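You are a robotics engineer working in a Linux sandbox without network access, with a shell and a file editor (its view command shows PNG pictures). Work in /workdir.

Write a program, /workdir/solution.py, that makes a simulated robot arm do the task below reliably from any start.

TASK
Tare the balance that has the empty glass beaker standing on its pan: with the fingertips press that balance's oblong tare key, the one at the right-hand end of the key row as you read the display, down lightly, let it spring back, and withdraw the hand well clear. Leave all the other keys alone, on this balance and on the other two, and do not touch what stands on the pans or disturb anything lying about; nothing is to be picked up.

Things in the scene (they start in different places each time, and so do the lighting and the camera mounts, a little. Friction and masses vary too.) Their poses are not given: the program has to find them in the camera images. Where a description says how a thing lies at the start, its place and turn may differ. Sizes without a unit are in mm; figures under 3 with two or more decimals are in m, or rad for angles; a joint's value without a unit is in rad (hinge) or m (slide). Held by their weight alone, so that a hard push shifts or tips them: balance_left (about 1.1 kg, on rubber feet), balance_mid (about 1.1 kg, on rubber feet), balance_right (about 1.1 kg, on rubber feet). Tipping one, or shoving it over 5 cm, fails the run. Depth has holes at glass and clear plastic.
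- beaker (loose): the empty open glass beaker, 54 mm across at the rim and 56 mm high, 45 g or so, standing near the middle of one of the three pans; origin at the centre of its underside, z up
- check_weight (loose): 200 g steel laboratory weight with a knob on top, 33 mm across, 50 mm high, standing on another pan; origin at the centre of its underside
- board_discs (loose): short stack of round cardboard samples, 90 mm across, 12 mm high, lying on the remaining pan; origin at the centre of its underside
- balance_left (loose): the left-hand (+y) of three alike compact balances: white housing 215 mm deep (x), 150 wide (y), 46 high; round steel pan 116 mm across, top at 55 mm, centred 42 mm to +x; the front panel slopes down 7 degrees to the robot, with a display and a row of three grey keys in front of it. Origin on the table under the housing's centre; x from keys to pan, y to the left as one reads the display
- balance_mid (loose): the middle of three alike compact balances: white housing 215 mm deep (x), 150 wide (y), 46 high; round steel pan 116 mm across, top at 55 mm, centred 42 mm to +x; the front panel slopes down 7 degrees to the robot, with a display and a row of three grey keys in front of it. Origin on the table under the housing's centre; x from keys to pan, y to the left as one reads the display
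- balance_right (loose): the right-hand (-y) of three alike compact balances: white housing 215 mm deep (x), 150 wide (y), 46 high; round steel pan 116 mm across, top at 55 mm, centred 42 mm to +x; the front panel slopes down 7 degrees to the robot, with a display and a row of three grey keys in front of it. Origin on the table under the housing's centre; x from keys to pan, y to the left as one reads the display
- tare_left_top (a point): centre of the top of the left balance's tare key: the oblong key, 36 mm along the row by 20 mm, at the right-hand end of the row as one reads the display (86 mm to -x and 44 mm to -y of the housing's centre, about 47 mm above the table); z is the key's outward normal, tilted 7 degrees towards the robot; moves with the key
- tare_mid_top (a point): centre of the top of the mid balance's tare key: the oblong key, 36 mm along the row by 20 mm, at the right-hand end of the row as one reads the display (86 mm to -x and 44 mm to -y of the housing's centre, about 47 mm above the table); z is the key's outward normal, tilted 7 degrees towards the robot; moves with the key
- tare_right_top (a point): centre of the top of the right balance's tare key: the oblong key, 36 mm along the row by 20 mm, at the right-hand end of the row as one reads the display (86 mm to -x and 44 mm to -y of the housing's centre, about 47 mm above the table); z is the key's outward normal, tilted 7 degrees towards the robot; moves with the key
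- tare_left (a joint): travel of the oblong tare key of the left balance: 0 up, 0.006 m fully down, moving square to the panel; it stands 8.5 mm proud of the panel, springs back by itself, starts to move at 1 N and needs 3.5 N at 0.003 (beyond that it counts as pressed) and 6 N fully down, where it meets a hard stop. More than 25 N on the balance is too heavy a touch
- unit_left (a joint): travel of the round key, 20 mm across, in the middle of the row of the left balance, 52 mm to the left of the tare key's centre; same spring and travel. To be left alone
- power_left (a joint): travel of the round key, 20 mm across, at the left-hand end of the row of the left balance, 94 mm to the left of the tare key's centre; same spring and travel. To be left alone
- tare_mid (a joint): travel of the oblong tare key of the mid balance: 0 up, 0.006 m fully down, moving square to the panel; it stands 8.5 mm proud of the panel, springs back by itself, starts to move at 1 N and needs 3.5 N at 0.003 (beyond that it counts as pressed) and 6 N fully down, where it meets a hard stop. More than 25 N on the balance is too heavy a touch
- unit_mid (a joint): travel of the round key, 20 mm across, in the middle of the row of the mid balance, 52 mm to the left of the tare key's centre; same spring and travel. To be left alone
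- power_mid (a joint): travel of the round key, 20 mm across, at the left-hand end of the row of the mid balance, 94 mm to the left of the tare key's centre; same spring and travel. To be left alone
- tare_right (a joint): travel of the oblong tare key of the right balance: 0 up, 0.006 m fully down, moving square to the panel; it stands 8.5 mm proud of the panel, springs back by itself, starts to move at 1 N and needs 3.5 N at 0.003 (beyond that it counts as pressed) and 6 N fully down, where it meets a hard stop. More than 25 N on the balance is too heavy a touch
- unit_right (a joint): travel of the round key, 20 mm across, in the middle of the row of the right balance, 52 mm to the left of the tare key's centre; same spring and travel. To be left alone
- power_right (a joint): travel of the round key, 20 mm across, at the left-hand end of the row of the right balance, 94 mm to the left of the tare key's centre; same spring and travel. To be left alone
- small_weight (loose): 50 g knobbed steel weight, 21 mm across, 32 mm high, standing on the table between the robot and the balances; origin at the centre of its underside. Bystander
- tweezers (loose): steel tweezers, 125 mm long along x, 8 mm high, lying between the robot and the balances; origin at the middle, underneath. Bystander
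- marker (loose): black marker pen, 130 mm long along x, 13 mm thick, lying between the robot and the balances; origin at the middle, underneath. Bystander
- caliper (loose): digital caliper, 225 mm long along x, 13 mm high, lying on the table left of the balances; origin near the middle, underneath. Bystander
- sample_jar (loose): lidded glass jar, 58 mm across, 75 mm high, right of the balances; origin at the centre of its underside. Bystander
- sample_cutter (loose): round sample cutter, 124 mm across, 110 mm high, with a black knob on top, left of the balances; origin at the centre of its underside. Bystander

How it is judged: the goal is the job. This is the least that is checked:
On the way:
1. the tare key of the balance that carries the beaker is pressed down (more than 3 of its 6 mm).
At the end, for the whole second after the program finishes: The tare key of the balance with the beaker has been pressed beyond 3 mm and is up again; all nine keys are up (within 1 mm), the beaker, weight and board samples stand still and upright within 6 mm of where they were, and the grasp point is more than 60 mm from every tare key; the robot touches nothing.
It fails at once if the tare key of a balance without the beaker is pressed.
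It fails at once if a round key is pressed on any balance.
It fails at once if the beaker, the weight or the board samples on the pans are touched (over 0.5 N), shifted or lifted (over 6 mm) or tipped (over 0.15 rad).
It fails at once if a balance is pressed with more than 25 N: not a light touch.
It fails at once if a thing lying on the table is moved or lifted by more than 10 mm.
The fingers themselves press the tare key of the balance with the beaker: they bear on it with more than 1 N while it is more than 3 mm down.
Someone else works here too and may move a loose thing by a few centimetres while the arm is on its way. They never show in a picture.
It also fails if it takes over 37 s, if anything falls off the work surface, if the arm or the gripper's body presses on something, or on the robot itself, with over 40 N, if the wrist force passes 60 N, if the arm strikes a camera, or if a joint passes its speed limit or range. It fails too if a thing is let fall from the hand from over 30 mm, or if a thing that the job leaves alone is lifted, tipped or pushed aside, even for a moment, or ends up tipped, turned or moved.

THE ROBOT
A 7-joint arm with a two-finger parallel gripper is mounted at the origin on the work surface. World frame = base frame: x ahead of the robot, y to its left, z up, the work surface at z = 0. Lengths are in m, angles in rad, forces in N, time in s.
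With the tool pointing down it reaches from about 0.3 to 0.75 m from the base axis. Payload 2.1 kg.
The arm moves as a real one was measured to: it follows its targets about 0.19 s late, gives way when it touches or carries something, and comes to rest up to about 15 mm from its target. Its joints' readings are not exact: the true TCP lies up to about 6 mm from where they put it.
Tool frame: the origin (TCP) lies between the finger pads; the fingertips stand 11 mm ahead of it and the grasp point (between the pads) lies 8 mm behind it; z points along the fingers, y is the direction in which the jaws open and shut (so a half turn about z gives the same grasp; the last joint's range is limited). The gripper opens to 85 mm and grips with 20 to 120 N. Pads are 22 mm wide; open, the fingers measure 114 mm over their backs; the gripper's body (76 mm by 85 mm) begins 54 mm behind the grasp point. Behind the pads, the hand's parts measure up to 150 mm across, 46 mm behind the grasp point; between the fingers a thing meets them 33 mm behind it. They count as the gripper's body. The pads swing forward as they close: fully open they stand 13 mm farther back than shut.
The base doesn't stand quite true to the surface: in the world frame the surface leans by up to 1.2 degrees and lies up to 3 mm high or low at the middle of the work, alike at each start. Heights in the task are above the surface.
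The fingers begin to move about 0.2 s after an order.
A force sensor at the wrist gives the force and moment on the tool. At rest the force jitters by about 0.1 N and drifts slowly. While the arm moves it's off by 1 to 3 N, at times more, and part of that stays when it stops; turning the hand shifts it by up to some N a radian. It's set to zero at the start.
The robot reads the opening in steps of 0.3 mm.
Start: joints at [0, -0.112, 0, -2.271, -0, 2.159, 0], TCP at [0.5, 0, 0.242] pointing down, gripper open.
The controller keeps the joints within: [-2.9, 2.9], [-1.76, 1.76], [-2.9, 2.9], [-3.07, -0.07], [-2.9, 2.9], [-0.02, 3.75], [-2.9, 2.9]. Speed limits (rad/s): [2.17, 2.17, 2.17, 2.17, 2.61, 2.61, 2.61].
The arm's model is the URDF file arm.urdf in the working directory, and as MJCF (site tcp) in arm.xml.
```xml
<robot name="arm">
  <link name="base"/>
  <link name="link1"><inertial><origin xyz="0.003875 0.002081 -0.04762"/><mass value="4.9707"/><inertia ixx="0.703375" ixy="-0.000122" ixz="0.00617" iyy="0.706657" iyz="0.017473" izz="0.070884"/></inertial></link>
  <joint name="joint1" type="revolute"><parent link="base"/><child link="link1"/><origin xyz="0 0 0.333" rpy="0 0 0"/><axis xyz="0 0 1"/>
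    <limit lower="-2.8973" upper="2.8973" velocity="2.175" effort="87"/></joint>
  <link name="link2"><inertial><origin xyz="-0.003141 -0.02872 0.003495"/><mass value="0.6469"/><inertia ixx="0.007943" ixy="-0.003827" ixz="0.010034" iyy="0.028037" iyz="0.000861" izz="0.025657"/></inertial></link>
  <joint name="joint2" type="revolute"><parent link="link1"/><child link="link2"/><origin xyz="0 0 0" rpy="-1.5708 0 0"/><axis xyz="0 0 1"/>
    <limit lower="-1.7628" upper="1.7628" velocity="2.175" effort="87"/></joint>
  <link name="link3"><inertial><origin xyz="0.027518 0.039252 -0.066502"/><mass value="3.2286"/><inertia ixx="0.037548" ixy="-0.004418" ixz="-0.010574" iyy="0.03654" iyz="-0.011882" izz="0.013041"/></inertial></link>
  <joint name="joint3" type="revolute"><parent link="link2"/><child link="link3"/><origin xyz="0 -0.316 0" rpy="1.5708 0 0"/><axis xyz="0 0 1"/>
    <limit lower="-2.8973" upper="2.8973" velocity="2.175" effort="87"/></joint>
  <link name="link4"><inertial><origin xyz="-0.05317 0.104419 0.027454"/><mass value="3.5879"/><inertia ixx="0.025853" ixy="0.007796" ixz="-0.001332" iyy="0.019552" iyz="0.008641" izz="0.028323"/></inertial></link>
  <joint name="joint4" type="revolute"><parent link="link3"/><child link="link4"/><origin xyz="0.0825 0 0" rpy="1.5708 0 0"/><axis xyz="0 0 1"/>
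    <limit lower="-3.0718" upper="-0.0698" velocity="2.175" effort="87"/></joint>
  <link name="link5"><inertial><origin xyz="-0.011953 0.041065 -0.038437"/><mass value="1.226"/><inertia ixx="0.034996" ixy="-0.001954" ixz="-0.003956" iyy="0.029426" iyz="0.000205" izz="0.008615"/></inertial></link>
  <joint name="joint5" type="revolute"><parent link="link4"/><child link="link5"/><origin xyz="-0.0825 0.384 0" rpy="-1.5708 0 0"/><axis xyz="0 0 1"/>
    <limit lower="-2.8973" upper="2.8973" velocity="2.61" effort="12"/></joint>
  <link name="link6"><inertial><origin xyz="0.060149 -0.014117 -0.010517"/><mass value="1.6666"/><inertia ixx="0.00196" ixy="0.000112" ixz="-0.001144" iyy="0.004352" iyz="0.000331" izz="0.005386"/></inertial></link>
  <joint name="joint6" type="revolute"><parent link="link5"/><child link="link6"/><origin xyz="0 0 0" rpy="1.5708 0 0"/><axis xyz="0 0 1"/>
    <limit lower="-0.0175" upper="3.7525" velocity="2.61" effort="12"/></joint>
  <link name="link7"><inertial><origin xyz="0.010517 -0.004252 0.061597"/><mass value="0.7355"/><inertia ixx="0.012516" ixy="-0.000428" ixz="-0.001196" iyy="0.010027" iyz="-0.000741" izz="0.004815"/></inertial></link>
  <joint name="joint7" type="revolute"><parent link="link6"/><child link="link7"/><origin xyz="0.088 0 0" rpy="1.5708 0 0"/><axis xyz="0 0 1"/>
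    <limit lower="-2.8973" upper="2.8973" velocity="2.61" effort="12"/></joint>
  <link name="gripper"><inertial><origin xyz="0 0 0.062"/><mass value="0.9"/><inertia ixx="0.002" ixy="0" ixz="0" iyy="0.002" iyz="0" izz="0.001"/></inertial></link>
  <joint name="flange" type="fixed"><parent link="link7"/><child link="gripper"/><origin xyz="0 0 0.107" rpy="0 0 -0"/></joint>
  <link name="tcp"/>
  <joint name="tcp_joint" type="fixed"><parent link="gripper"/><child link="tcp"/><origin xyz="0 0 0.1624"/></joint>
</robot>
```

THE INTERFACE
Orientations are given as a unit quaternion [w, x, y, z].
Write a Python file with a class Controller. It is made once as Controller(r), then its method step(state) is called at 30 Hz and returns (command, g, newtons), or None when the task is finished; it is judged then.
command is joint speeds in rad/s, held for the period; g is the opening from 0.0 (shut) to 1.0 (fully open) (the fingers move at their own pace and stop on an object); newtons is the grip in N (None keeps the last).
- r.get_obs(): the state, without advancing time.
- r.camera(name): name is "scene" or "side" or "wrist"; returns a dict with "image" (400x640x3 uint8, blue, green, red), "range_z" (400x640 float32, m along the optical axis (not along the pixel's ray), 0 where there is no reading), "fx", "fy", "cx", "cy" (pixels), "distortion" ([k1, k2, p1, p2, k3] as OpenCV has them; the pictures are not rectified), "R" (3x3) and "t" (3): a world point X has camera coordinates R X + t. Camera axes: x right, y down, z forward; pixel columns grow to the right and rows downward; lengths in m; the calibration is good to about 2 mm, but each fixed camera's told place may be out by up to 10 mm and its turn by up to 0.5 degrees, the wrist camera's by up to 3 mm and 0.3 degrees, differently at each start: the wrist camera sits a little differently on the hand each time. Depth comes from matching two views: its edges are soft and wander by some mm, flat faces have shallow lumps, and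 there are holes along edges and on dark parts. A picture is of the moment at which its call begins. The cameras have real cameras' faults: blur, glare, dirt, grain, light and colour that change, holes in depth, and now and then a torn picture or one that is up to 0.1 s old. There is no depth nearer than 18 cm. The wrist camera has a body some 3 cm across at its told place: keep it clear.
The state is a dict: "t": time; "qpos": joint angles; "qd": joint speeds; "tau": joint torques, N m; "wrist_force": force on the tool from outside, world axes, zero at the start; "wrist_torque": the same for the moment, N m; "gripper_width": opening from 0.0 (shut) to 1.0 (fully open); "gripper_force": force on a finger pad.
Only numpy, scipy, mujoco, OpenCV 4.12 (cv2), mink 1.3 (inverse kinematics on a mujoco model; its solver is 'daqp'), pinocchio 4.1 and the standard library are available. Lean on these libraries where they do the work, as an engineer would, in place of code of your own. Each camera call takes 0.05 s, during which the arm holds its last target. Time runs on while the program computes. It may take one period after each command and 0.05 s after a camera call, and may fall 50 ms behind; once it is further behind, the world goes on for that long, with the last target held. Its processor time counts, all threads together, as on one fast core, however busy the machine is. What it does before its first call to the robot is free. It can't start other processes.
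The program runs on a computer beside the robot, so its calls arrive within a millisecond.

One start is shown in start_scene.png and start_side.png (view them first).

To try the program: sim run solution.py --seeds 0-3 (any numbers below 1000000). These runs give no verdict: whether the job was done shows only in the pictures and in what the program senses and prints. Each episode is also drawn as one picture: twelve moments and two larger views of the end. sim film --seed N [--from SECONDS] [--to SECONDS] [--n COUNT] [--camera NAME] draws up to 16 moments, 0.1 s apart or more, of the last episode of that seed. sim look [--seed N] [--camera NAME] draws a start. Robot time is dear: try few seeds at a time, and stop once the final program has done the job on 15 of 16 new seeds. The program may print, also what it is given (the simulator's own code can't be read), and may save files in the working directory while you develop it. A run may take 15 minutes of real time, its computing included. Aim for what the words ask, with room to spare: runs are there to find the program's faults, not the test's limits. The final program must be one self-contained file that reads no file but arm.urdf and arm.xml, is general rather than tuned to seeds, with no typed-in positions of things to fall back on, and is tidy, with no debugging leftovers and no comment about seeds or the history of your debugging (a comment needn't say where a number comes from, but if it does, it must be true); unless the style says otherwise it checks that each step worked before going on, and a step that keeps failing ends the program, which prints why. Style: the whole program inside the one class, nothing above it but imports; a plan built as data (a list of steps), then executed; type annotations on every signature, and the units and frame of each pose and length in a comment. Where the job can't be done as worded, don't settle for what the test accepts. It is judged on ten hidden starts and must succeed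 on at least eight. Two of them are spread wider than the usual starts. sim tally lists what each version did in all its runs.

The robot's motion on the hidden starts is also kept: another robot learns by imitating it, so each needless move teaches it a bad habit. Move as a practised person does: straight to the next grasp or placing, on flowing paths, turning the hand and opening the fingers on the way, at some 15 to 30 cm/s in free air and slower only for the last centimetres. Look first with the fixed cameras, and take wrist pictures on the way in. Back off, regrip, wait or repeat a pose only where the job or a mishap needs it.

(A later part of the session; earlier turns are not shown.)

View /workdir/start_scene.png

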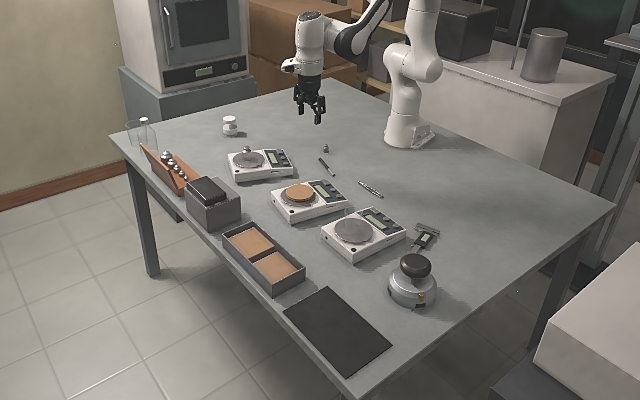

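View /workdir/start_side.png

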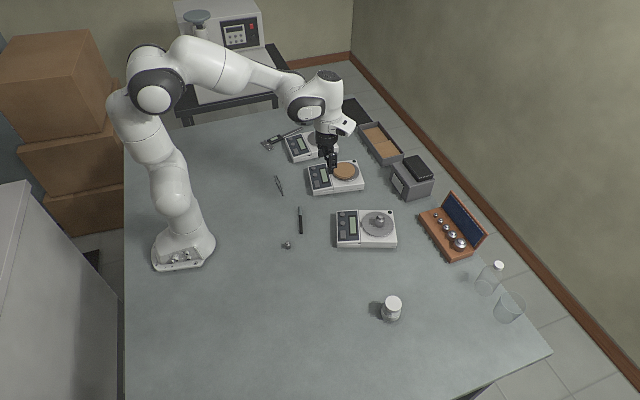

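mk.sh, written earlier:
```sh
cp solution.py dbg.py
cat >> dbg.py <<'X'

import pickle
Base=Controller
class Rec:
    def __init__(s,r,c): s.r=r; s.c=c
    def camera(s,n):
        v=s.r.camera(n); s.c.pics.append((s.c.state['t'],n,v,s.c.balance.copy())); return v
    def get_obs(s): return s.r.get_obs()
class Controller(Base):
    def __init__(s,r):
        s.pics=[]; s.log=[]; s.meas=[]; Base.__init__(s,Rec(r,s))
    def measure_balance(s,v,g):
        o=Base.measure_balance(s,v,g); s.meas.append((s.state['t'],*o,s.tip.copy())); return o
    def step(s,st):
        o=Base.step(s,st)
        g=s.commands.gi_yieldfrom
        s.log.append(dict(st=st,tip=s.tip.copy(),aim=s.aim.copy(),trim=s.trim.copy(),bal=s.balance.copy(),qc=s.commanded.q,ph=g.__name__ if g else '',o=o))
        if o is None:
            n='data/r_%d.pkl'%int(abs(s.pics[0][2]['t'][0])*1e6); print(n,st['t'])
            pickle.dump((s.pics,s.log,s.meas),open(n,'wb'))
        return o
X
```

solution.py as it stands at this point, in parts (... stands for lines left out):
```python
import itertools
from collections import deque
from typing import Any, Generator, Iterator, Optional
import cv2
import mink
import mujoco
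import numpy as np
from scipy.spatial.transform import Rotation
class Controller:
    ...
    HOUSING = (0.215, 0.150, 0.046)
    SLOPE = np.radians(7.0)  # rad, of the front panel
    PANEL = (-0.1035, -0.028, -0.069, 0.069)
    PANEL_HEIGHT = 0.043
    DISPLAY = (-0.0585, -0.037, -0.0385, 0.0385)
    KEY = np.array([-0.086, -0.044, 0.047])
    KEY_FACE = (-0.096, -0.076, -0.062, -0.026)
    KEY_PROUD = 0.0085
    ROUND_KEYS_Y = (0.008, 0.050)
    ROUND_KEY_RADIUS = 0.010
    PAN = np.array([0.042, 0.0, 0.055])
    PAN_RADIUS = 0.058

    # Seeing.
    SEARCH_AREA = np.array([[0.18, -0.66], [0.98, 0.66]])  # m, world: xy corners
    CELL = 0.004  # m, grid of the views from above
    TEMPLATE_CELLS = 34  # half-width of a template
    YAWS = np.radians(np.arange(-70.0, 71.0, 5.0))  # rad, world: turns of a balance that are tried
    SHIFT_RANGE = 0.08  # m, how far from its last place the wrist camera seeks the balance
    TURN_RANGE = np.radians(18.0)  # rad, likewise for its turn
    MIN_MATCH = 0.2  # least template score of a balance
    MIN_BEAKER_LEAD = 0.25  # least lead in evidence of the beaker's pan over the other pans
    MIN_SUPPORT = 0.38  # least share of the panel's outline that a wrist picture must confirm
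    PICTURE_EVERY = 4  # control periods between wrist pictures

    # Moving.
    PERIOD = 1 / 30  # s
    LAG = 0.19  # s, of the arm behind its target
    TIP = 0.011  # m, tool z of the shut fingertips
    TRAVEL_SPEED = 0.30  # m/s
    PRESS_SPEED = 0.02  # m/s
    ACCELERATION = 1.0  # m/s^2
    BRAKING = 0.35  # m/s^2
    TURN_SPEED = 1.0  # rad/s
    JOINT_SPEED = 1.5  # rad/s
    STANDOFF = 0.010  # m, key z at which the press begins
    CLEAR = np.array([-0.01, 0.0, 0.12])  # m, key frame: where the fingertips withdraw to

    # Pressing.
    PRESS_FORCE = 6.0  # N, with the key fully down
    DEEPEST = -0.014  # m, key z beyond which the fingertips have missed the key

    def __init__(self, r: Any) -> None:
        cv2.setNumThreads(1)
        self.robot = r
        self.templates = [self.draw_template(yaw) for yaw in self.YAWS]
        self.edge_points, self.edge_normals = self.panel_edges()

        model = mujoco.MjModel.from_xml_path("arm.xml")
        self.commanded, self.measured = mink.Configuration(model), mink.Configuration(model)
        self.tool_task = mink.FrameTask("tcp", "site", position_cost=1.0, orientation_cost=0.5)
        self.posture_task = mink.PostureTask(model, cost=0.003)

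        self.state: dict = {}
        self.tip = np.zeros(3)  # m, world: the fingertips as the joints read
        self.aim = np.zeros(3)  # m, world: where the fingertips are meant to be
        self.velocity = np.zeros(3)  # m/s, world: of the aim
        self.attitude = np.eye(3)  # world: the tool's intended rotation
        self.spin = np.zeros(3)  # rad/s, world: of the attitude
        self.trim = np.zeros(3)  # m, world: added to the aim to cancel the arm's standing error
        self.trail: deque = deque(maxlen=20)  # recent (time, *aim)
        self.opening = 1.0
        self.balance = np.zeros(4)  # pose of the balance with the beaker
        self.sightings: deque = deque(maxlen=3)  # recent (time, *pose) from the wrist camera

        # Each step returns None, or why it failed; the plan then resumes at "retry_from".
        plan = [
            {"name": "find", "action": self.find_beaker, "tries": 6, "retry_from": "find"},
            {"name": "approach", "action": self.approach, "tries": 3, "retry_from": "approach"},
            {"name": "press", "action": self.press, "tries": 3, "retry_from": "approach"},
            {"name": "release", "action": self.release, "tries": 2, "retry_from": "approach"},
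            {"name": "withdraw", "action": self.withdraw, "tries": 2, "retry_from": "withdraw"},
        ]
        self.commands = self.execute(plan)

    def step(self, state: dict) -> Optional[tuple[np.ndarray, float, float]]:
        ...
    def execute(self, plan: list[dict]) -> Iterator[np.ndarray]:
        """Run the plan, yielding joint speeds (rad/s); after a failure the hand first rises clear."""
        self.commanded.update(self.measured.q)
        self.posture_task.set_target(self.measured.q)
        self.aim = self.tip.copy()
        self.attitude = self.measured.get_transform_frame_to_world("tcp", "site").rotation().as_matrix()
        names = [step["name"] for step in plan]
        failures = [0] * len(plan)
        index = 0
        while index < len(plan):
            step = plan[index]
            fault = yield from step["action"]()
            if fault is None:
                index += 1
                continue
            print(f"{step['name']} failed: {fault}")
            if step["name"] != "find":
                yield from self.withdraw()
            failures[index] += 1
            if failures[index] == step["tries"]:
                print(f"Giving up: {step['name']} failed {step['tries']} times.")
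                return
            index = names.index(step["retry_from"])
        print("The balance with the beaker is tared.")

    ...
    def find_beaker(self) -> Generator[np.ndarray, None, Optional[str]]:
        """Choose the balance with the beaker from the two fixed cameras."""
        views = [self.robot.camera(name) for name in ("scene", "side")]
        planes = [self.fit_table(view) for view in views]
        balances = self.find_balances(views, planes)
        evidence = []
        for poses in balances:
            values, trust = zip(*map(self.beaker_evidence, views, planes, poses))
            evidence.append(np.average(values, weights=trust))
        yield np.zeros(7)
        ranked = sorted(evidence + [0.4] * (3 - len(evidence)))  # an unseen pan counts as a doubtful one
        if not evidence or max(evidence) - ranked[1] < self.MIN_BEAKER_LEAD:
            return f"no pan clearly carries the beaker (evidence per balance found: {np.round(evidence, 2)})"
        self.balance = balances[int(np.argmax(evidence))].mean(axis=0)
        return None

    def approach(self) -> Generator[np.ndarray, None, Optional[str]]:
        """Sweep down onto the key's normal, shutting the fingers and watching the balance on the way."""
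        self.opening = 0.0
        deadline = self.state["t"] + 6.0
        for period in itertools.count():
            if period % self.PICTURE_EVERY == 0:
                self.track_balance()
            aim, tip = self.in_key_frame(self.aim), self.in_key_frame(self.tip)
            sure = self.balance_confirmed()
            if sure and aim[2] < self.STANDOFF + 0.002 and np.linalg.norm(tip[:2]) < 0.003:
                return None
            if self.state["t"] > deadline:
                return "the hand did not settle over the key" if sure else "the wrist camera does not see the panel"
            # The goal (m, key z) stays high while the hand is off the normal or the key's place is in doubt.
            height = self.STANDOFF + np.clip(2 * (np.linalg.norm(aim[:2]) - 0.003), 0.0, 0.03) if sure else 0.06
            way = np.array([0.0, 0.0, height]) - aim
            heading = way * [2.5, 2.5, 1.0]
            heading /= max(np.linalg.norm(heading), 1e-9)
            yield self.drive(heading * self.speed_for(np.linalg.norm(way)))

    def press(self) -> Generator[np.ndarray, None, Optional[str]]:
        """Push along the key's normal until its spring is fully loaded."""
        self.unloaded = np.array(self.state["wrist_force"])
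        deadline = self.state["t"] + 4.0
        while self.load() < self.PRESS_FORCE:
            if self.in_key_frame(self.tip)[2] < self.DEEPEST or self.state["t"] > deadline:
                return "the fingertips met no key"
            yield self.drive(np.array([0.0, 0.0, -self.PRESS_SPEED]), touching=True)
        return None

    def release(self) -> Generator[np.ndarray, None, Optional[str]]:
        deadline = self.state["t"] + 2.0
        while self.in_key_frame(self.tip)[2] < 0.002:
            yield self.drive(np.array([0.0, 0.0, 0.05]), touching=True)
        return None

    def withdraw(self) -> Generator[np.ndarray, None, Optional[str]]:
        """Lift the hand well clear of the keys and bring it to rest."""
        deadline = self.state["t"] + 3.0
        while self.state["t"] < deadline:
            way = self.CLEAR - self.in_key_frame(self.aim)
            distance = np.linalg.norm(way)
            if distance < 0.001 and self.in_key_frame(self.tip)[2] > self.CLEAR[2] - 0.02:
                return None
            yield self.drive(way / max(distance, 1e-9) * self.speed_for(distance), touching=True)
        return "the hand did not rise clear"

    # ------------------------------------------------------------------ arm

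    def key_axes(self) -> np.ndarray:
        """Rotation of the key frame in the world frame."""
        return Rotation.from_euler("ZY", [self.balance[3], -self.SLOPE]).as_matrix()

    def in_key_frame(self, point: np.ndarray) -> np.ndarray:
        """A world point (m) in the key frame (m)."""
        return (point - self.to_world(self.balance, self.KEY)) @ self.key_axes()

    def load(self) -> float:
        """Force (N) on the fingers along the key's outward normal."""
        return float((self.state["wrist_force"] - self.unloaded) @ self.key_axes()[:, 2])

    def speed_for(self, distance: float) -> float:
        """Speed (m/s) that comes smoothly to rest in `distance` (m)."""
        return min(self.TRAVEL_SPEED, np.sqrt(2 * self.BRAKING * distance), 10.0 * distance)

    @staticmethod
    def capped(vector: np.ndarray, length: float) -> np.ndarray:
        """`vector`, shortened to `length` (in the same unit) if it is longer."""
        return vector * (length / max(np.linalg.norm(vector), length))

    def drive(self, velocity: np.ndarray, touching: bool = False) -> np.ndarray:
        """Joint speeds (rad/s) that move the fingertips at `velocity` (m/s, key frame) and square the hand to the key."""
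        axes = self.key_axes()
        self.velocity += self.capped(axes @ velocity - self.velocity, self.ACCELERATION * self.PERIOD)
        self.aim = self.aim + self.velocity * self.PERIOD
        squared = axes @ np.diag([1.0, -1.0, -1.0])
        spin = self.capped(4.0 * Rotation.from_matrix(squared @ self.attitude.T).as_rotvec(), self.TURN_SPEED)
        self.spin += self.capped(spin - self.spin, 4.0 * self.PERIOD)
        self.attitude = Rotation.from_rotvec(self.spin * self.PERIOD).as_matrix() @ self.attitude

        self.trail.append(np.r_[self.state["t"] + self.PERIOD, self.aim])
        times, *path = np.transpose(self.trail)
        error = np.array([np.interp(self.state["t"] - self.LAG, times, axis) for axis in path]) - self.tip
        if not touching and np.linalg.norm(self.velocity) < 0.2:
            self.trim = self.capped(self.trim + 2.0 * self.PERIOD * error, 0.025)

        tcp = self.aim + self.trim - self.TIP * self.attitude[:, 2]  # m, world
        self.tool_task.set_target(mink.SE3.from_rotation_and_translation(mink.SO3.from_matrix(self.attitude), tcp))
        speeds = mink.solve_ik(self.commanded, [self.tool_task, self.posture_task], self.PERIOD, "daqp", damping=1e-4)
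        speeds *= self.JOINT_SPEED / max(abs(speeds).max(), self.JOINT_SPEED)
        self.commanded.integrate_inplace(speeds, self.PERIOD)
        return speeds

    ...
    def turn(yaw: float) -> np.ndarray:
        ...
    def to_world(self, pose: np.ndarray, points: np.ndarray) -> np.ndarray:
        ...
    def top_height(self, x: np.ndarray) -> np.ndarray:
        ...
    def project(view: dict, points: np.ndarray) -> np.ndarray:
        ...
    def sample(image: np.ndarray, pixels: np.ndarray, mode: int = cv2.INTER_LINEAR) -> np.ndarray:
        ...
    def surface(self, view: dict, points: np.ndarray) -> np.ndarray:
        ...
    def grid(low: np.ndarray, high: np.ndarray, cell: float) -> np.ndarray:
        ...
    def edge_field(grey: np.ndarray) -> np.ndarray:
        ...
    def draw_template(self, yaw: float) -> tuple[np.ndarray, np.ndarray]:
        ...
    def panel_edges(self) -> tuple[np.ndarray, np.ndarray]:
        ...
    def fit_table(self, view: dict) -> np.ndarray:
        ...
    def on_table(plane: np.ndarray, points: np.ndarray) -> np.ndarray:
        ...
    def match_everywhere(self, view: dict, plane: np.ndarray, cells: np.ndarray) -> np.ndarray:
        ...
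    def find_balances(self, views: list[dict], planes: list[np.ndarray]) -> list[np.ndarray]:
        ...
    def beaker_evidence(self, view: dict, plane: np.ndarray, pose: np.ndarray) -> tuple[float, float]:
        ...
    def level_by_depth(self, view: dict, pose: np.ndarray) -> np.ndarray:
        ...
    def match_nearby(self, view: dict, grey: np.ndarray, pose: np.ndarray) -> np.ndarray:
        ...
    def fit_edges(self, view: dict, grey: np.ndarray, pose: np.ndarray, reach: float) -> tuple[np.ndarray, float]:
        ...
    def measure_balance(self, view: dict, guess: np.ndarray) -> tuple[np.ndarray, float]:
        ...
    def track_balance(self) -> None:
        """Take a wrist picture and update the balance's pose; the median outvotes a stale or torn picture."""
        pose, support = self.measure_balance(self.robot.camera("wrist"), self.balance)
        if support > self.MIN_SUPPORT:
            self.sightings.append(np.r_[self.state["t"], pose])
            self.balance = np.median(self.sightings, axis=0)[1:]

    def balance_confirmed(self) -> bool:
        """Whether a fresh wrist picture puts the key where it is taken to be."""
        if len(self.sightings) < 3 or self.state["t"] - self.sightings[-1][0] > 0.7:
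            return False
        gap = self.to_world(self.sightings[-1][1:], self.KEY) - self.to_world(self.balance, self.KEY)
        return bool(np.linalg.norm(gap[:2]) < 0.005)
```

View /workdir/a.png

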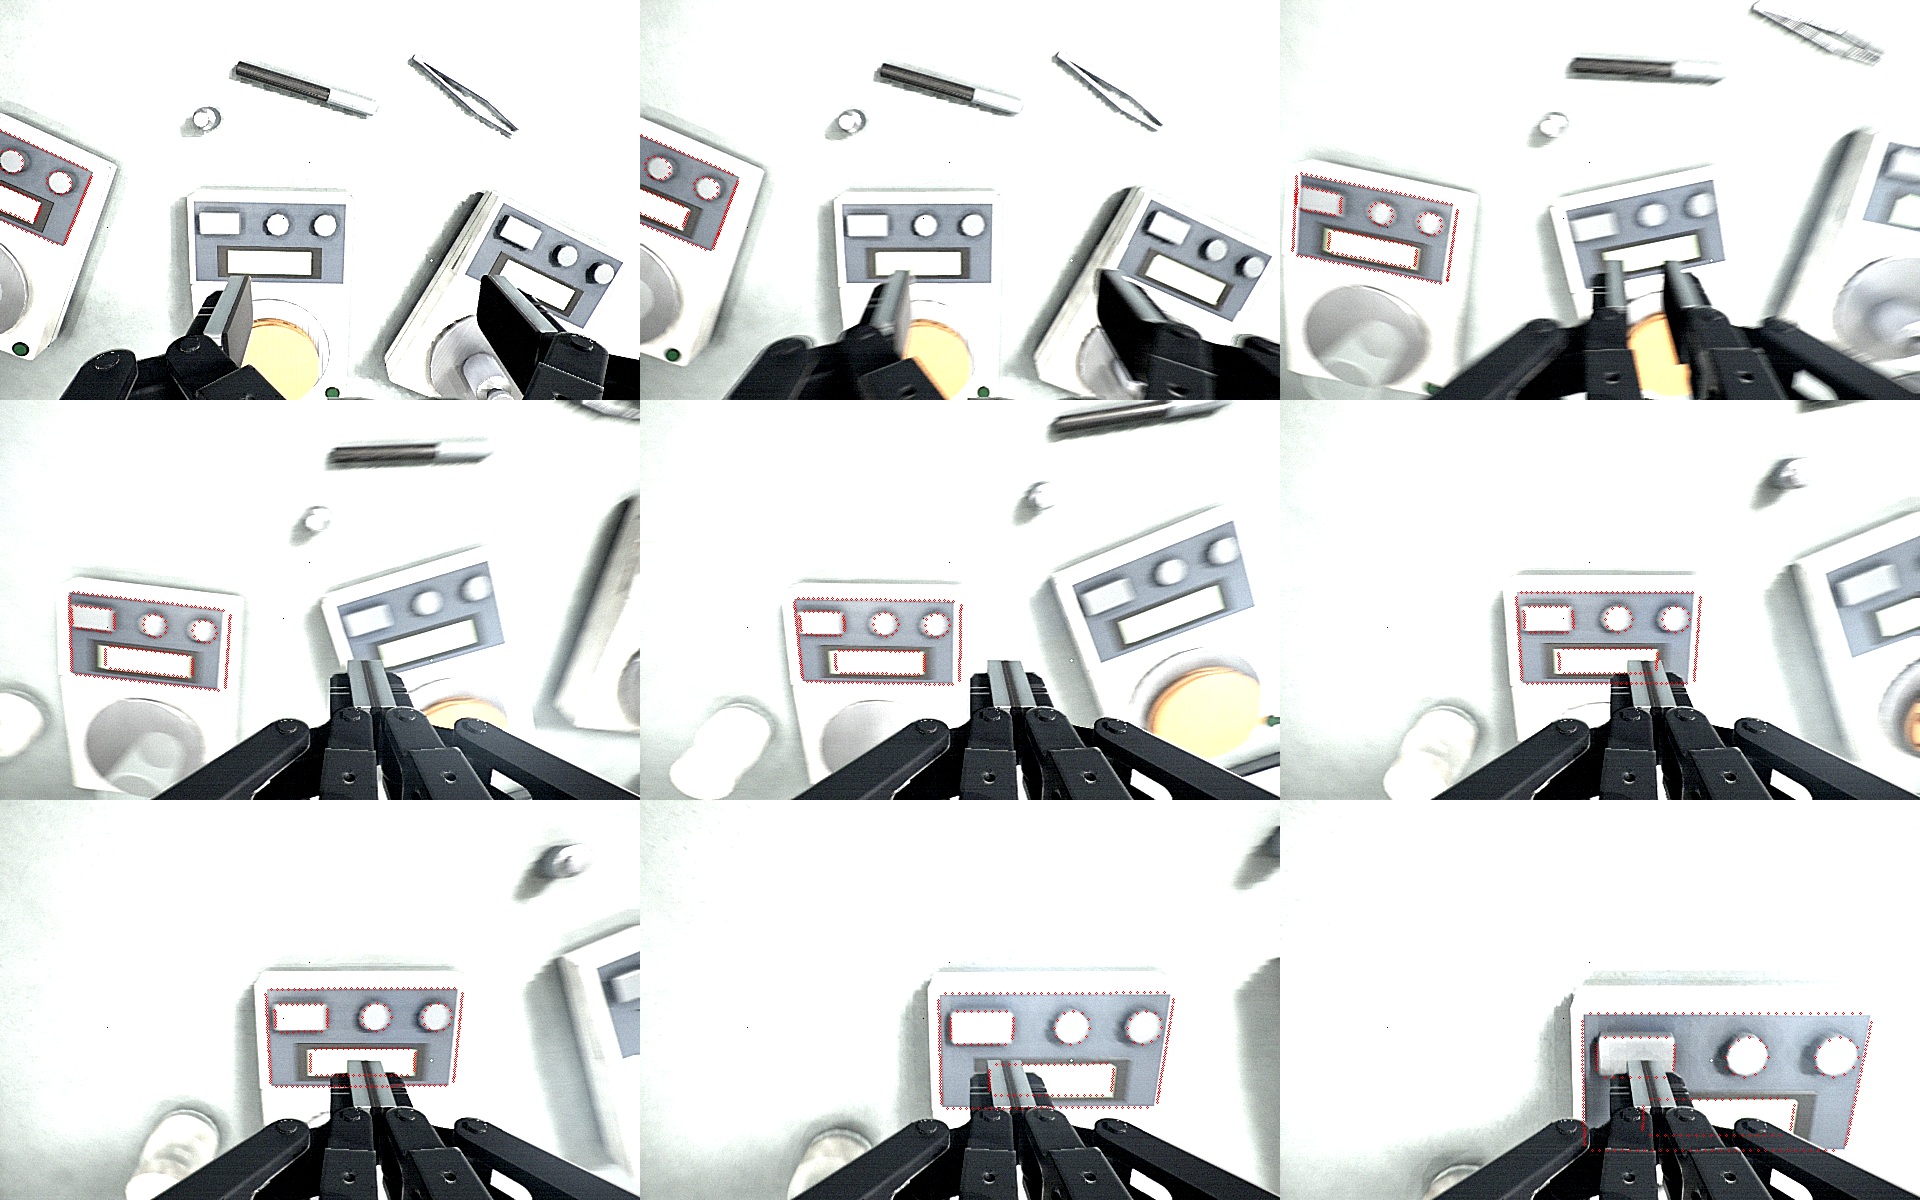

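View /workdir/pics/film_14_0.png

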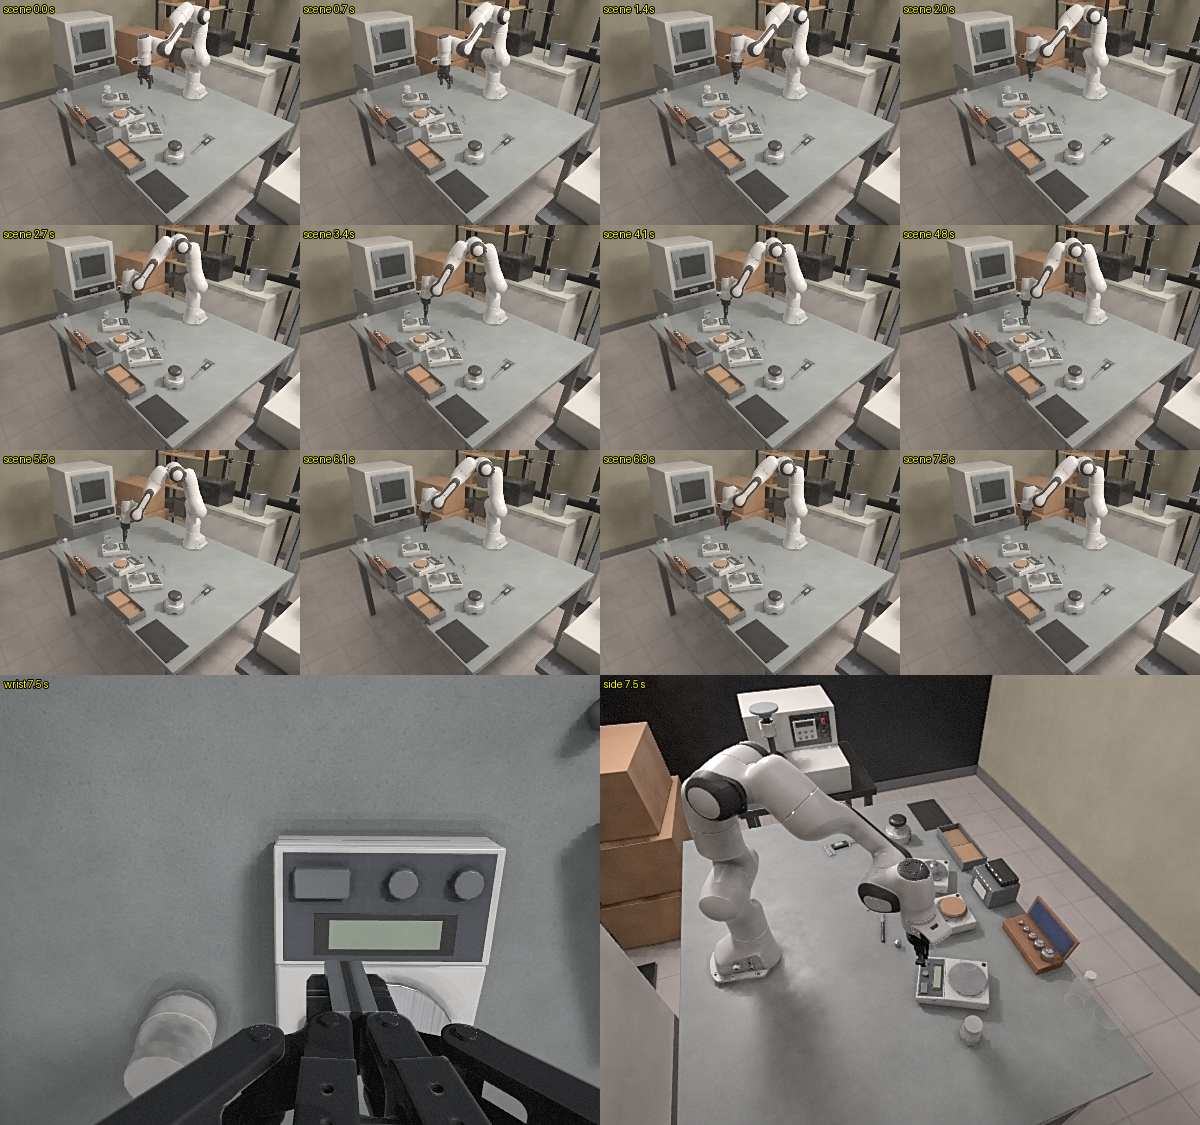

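```bash
cd /workdir; cat > ed.py <<'E'
s=open('solution.py').read()
def rep(a,b):
    global s
    assert s.count(a)==1,a
    s=s.replace(a,b)
a=s.index("    def approach("); b=s.index("    # ------------------------------------------------------------------ arm")
s=s[:a]+'''    def approach(self) -> Generator[np.ndarray, None, Optional[str]]:
        """Sweep down onto the key's normal, shutting the fingers and watching the balance on the way."""
        self.opening = 0.0
        deadline = self.state["t"] + 6.0
        for period in itertools.count():
            if period % self.PICTURE_EVERY == 0:
                self.track_balance()
            aim, tip = self.in_key_frame(self.aim), self.in_key_frame(self.tip)  # m, key frame
            sure = self.balance_confirmed()
            ready = sure and np.linalg.norm(tip[:2]) < 0.005 and self.state["gripper_width"] < 0.05
            if ready and aim[2] < self.STANDOFF + 0.002:
                return None
            if self.state["t"] > deadline:
                return "the hand did not settle over the key" if sure else "the wrist camera does not see the panel"
            # The goal's height (m, key frame) is kept up while the hand is off the normal or the key is in doubt.
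            if sure:
                height = self.STANDOFF + np.clip(2 * (np.linalg.norm(aim[:2]) - 0.003), 0.0, 0.025)
            else:
                height = np.clip(aim[2], 0.035, 0.08)
            way = np.array([0.0, 0.0, height]) - aim
            heading = way * [2.5, 2.5, 1.0]  # closing the sideways gap first bends the path onto the normal
            speed = max(self.speed_for(np.linalg.norm(way)), self.PRESS_SPEED if ready else 0.0)
            self.update_trim(np.ones(3))
            yield self.drive(heading / max(np.linalg.norm(heading), 1e-9) * speed)

    def press(self) -> Generator[np.ndarray, None, Optional[str]]:
        """Push along the key's normal until force and travel both show that the key is well down."""
        normal = self.key_axes()[:, 2]
        unloaded = [self.state["wrist_force"] @ normal]  # N, readings before contact
        last_free = self.tip  # m, world: the fingertips when they last bore no load
        deadline = self.state["t"] + 4.0
        for period in itertools.count(1):
            tip = self.in_key_frame(self.tip)  # m, key frame
            force = self.state["wrist_force"] @ normal  # N
            load = force - np.median(unloaded)
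            if load < self.TOUCH_FORCE:
                last_free = self.tip
                self.update_trim(np.array([1.0, 1.0, 0.0]))
            if load < self.TOUCH_FORCE and tip[2] > 0.003:
                unloaded.append(force)
                if period % self.PICTURE_EVERY == 0:
                    self.track_balance()
                    if self.gap_to_sighting(self.tip) > 0.012:
                        return "the key is no longer under the fingertips"
            travel = (last_free - self.tip) @ normal  # m, along the key's normal
            if load > self.PRESS_FORCE and travel > self.PRESS_TRAVEL:
                return None
            if load > self.STOP_FORCE:
                return None if travel > 0.003 else "the fingertips met something that does not give like a key"
            if tip[2] < self.DEEPEST or self.state["t"] > deadline:
                return "the fingertips met no key"
            yield self.drive(np.array([0.0, 0.0, -self.PRESS_SPEED]))

    def withdraw(self) -> Generator[np.ndarray, None, Optional[str]]:
        """Let go of the key and lift the hand well clear, in one stroke along the key's normal."""
        deadline = self.state["t"] + 3.0
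        while self.state["t"] < deadline:
            rise = max(self.CLEAR - self.in_key_frame(self.aim)[2], 0.0)  # m, key frame
            if rise < 0.001 and self.in_key_frame(self.tip)[2] > self.CLEAR - 0.025:
                return None
            self.trim *= 0.9  # joint friction, which the trim made up for, now acts the other way
            yield self.drive(np.array([0.0, 0.0, self.speed_for(rise)]))
        return "the hand did not rise clear"

    def check_key(self) -> Generator[np.ndarray, None, Optional[str]]:
        """See in the wrist camera's depth that the key stands proud of the panel again."""
        yield np.zeros(7)
        view = self.robot.camera("wrist")
        pose, support = self.measure_balance(view, self.balance)
        half = np.array([0.005, 0.012])  # m, balance frame: the middle of the key's top
        points = self.to_world(pose, self.grid(-half, half, 0.001) + self.KEY)
        sunk = points[..., 2] - self.surface(view, points)[..., 2]  # m, world z
        if support < self.MIN_SUPPORT or np.isfinite(sunk).sum() < 20:
            return "the wrist camera does not see the key"
        return None if np.nanmedian(sunk) < 0.003 else "the key has not sprung back"

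'''+s[b:]
a=s.index("    def load("); b=s.index("    def speed_for")
s=s[:a]+s[b:]
rep('''    def drive(self, velocity: np.ndarray, touching: bool = False) -> np.ndarray:
        """Joint speeds (rad/s) that move the fingertips at `velocity` (m/s, key frame) and square the hand to the key."""
''','''    def update_trim(self, along: np.ndarray) -> None:
        """Integrate the fingertips' error, allowing for the arm's lag, on the key-frame axes marked in `along`."""
        if self.trail and np.linalg.norm(self.velocity) < 0.2:
            times, *path = np.transpose(self.trail)
            due = np.array([np.interp(self.state["t"] - self.LAG, times, axis) for axis in path])  # m, world
            axes = self.key_axes()
            error = axes @ (along * ((due - self.tip) @ axes))
            self.trim = self.capped(self.trim + self.TRIM_GAIN * self.PERIOD * error, self.MAX_TRIM)

    def drive(self, velocity: np.ndarray) -> np.ndarray:
        """Joint speeds (rad/s) that move the fingertips at `velocity` (m/s, key frame), squaring up the hand."""
''')
a=s.index("        times, *path = np.transpose(self.trail)\n        error"); b=s.index("\n        tcp = self.aim")
s=s[:a]+s[b:]
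rep("@ self.attitude\n\n        self.trail","@ self.attitude\n        self.trail")
a=s.index("    STANDOFF ="); b=s.index("    def __init__")
s=s[:a]+'''    TRIM_GAIN = 2.0  # 1/s
    MAX_TRIM = 0.025  # m
    STANDOFF = 0.014  # m, key frame: height at which the press begins
    CLEAR = 0.12  # m, key frame: height to which the fingertips withdraw

    # Pressing.
    TOUCH_FORCE = 1.2  # N, the key has begun to move
    PRESS_FORCE = 4.8  # N, the key is about three quarters down
    PRESS_TRAVEL = 0.0043  # m along the key's normal, from where it began to move
    STOP_FORCE = 8.0  # N, more than the key's spring gives
    DEEPEST = -0.02  # m, key frame: height at which the fingertips have missed the key

'''+s[b:]
rep("PRESS_SPEED = 0.02 ","PRESS_SPEED = 0.03 ")
rep("[[0.18, -0.66], [0.98, 0.66]])  # m, world: xy corners","[[0.18, -0.72], [0.98, 0.72]])  # m, world: xy corners of the area ahead of the robot")
rep('''"tries": 3, "retry_from": "approach"},
            {"name": "press"''','''"tries": 3, "retry_from": "find"},
            {"name": "press"''')
rep('''            {"name": "release", "action": self.release, "tries": 2, "retry_from": "approach"},\n''','')
rep('''"retry_from": "withdraw"},\n''','''"retry_from": "withdraw"},
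            {"name": "check", "action": self.check_key, "tries": 3, "retry_from": "check"},\n''')
rep('''step["name"] != "find"''','''step["name"] in ("approach", "press")''')
rep("after a failure the hand first rises clear","after a failed move the hand first rises clear")
rep(".mean(axis=0)\n        return None",".mean(axis=0)\n        self.sightings.clear()\n        return None")
a=s.index("    def balance_confirmed")
s=s[:a]+'''    def gap_to_sighting(self, point: np.ndarray) -> float:
        """Distance (m, in the panel's plane) from a world point (m) to the key as last seen."""
        gap = (self.to_world(self.sightings[-1][1:], self.KEY) - point) @ self.key_axes()
        return float(np.linalg.norm(gap[:2]))

    def balance_confirmed(self) -> bool:
        """Whether a fresh wrist picture puts the key where it is taken to be."""
        return (len(self.sightings) == 3 and self.state["t"] - self.sightings[-1][0] < 0.8
                and self.gap_to_sighting(self.to_world(self.balance, self.KEY)) < 0.008)
'''
open('solution.py','w').write(s)
E
python ed.py; sh mk.sh
cat > sm.py <<'E'
import pickle,sys,re,numpy as np,cv2
from solution import Controller
c=Controller(None); np.set_printoptions(precision=1,suppress=True,linewidth=220,floatmode='fixed'); ims=[]
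for f in re.findall(r'data/r_\d+.pkl',open('out.txt').read()):
    pics,log,meas=pickle.load(open(f,'rb')); c.balance=log[-1]['bal']; A=c.key_axes()
    T=np.array([c.in_key_frame(l['tip']) for l in log])*1e3; F=np.array([l['st']['wrist_force']@A for l in log]); t=np.array([l['st']['t'] for l in log])
    pr=np.array([l['ph']=='press' for l in log]); F-=np.median(F[pr&(T[:,2]>3)],0); b=T[:,2].argmin(); k=max(i for i in range(b) if F[i,2]<.8); e=min(i for i in range(b,len(T)) if T[i,2]>T[k,2])
    v=pics[-1][2]; h=np.array([.005,.012]); P=c.to_world(meas[-1][1],c.grid(-h,h,.001)+c.KEY); sunk=np.nanmedian(P[...,2]-c.surface(v,P)[...,2])
    print(f[7:-4],'T%.1f'%t[-1],'bal',c.balance[[0,1,3]]*[100,100,57.3],'touch',T[k],'travel %.1f'%(T[k,2]-T[b,2]),'Fmax',abs(F[k:e]).max(0),'leave',T[e,:2],'dur %.2f'%(t[e]-t[k]),'end',T[-1],'sunk %.1f'%(sunk*1e3),'shift',1e3*c.in_key_frame(c.to_world(meas[-1][1],c.KEY))[:2],'v %.0f'%(np.linalg.norm(np.diff(T,axis=0),axis=1)/np.diff(t)).max())
    print('     ',' '.join('%d:%d/%.0f'%(1e3*c.in_key_frame(m[3])[2],100*m[2],1e3*np.linalg.norm(c.in_key_frame(c.to_world(m[1],c.KEY))[:2])) for m in meas))
    W=[p for p in pics if p[1]=='wrist']; L=[p for p in W if p[0]<t[b]][-1]
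    row=[cv2.resize(L[2]['image'][130:370,220:580],(270,180))]
    for p in pics[:2]:
        u=c.project(p[2],c.to_world(c.balance,np.array([[0,0,.05]])))[0]; row.append(cv2.resize(cv2.getRectSubPix(p[2]['image'],(100,75),tuple(map(float,u))),(240,180),interpolation=cv2.INTER_CUBIC))
    ims.append(np.hstack(row))
if len(ims)%2: ims.append(ims[0]*0)
cv2.imwrite('b.png',np.vstack([np.hstack(ims[i:i+2]) for i in range(0,len(ims),2)]))
E
sim run dbg.py --seeds 2-7 | tee out.txt | grep -v "drawn\|printed"; python sm.py
```

View /workdir/b.png

```text
seed 2: ran (5.68 s, 0.35 s of it while the program computed)
  peaks (forces smoothed over 0.04 s; joint_speed as a share of its limit): {'wrist_N': 9.45, 'joint_speed': 0.4}
    The balance with the beaker is tared.
    data/r_361528.pkl 4.2833
seed 3: ran (6.09 s, 0.29 s of it while the program computed)
  peaks (forces smoothed over 0.04 s; joint_speed as a share of its limit): {'wrist_N': 8.89, 'joint_speed': 0.38}
    The balance with the beaker is tared.
    data/r_370566.pkl 4.7417
seed 4: ran (5.72 s, 0.36 s of it while the program computed)
  peaks (forces smoothed over 0.04 s; joint_speed as a share of its limit): {'wrist_N': 12.88, 'joint_speed': 0.27}
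    The balance with the beaker is tared.
    data/r_326731.pkl 4.325
seed 5: ran (6.15 s, 0.3 s of it while the program computed)
  peaks (forces smoothed over 0.04 s; joint_speed as a share of its limit): {'wrist_N': 11.41, 'joint_speed': 0.25}
    The balance with the beaker is tared.
    data/r_384252.pkl 4.8
seed 6: ran (6.54 s, 0.28 s of it while the program computed)
  peaks (forces smoothed over 0.04 s; joint_speed as a share of its limit): {'wrist_N': 10.51, 'joint_speed': 0.25}
    The balance with the beaker is tared.
    data/r_354385.pkl 5.1917
seed 7: stopped at 15.63 s: the program stopped with an error, or used up its computing time (15.63 s, 0.57 s of it while the program computed)
  peaks (forces smoothed over 0.04 s; joint_speed as a share of its limit): {'wrist_N': 8.93, 'joint_speed': 0.45}
    Traceback (most recent call last):
      File "/workdir/dbg.py", line 529, in step
        pickle.dump((s.pics,s.log,s.meas),open(n,'wb'))
        ~~~~~~~~~~~^^^^^^^^^^^^^^^^^^^^^^^^^^^^^^^^^^^^
    OSError: [Errno 27] File too large
    press failed: the key is no longer under the fingertips
    approach failed: the wrist camera does not see the panel
    The balance with the beaker is tared.
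    data/r_353407.pkl 15.5833
6 run
361528 T4.3 bal [ 56.9   3.5 -29.8] touch [ 0.6 -1.9 -3.2] travel 6.6 Fmax [ 4.2  3.0 10.4] leave [ 1.6 -1.4] dur 0.67 end [  8.5   4.5 111.8] sunk 2.7 shift [ 2.7 -1.5] v 250
      171:95/5 171:95/5 167:96/5 150:91/5 122:94/4 95:83/3 69:84/2 46:74/1 27:60/1 15:59/1 10:53/0 8:56/0 4:54/0 111:100/3
370566 T4.7 bal [ 61.7  18.1 -17.9] touch [ 1.0 -0.9 -4.7] travel 6.8 Fmax [ 4.5  3.5 10.0] leave [3.3 0.6] dur 0.73 end [  8.0   4.5 112.0] sunk 2.2 shift [0.5 0.3] v 252
      168:82/6 168:85/6 168:82/6 162:50/6 150:50/5 134:64/3 114:85/1 92:83/0 68:73/1 44:19/36 26:16/36 15:22/36 10:25/41 7:28/35 4:31/35 112:89/1
326731 T4.3 bal [60.7 10.5 -2.8] touch [-0.4 -0.8  0.4] travel 7.0 Fmax [ 5.2  1.0 13.0] leave [ 1.9 -0.7] dur 0.83 end [ 10.7   0.0 112.5] sunk 2.2 shift [ 0.9 -1.8] v 246
      180:97/5 180:98/5 177:94/5 161:61/4 135:87/3 103:77/2 73:76/1 47:62/0 28:53/0 16:50/0 12:28/35 9:24/36 6:18/33 112:94/2
384252 T4.8 bal [ 61.7 -13.6   4.4] touch [ 1.0 -0.2 -0.0] travel 6.8 Fmax [ 4.8  2.2 11.9] leave [ 3.7 -1.3] dur 0.80 end [ 11.1  -4.0 113.4] sunk 1.6 shift [ 0.8 -2.9] v 247
      183:91/5 183:92/5 182:91/5 175:59/3 166:56/2 152:55/2 132:60/2 110:67/1 87:74/1 62:63/1 39:50/1 22:53/0 15:45/0 11:46/0 8:45/0 4:15/33 113:95/3
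354385 T5.2 bal [58.2 31.0  0.6] touch [ 1.4 -1.4 -4.2] travel 7.1 Fmax [ 5.2  2.2 10.7] leave [ 4.1 -0.5] dur 0.77 end [ 10.1   2.4 112.2] sunk 2.5 shift [ 2.6 -1.7] v 253
      171:17/8 171:16/8 170:19/8 163:32/6 156:34/3 152:42/2 147:40/6 136:53/5 126:58/4 110:75/3 85:72/2 58:70/1 36:68/1 16:65/0 11:61/0 8:60/0 4:60/0 112:96/3
Traceback (most recent call last):
  File "/workdir/sm.py", line 5, in <module>
    pics,log,meas=pickle.load(open(f,'rb')); c.balance=log[-1]['bal']; A=c.key_axes()
                  ~~~~~~~~~~~^^^^^^^^^^^^^^
_pickle.UnpicklingError: pickle data was truncated
```

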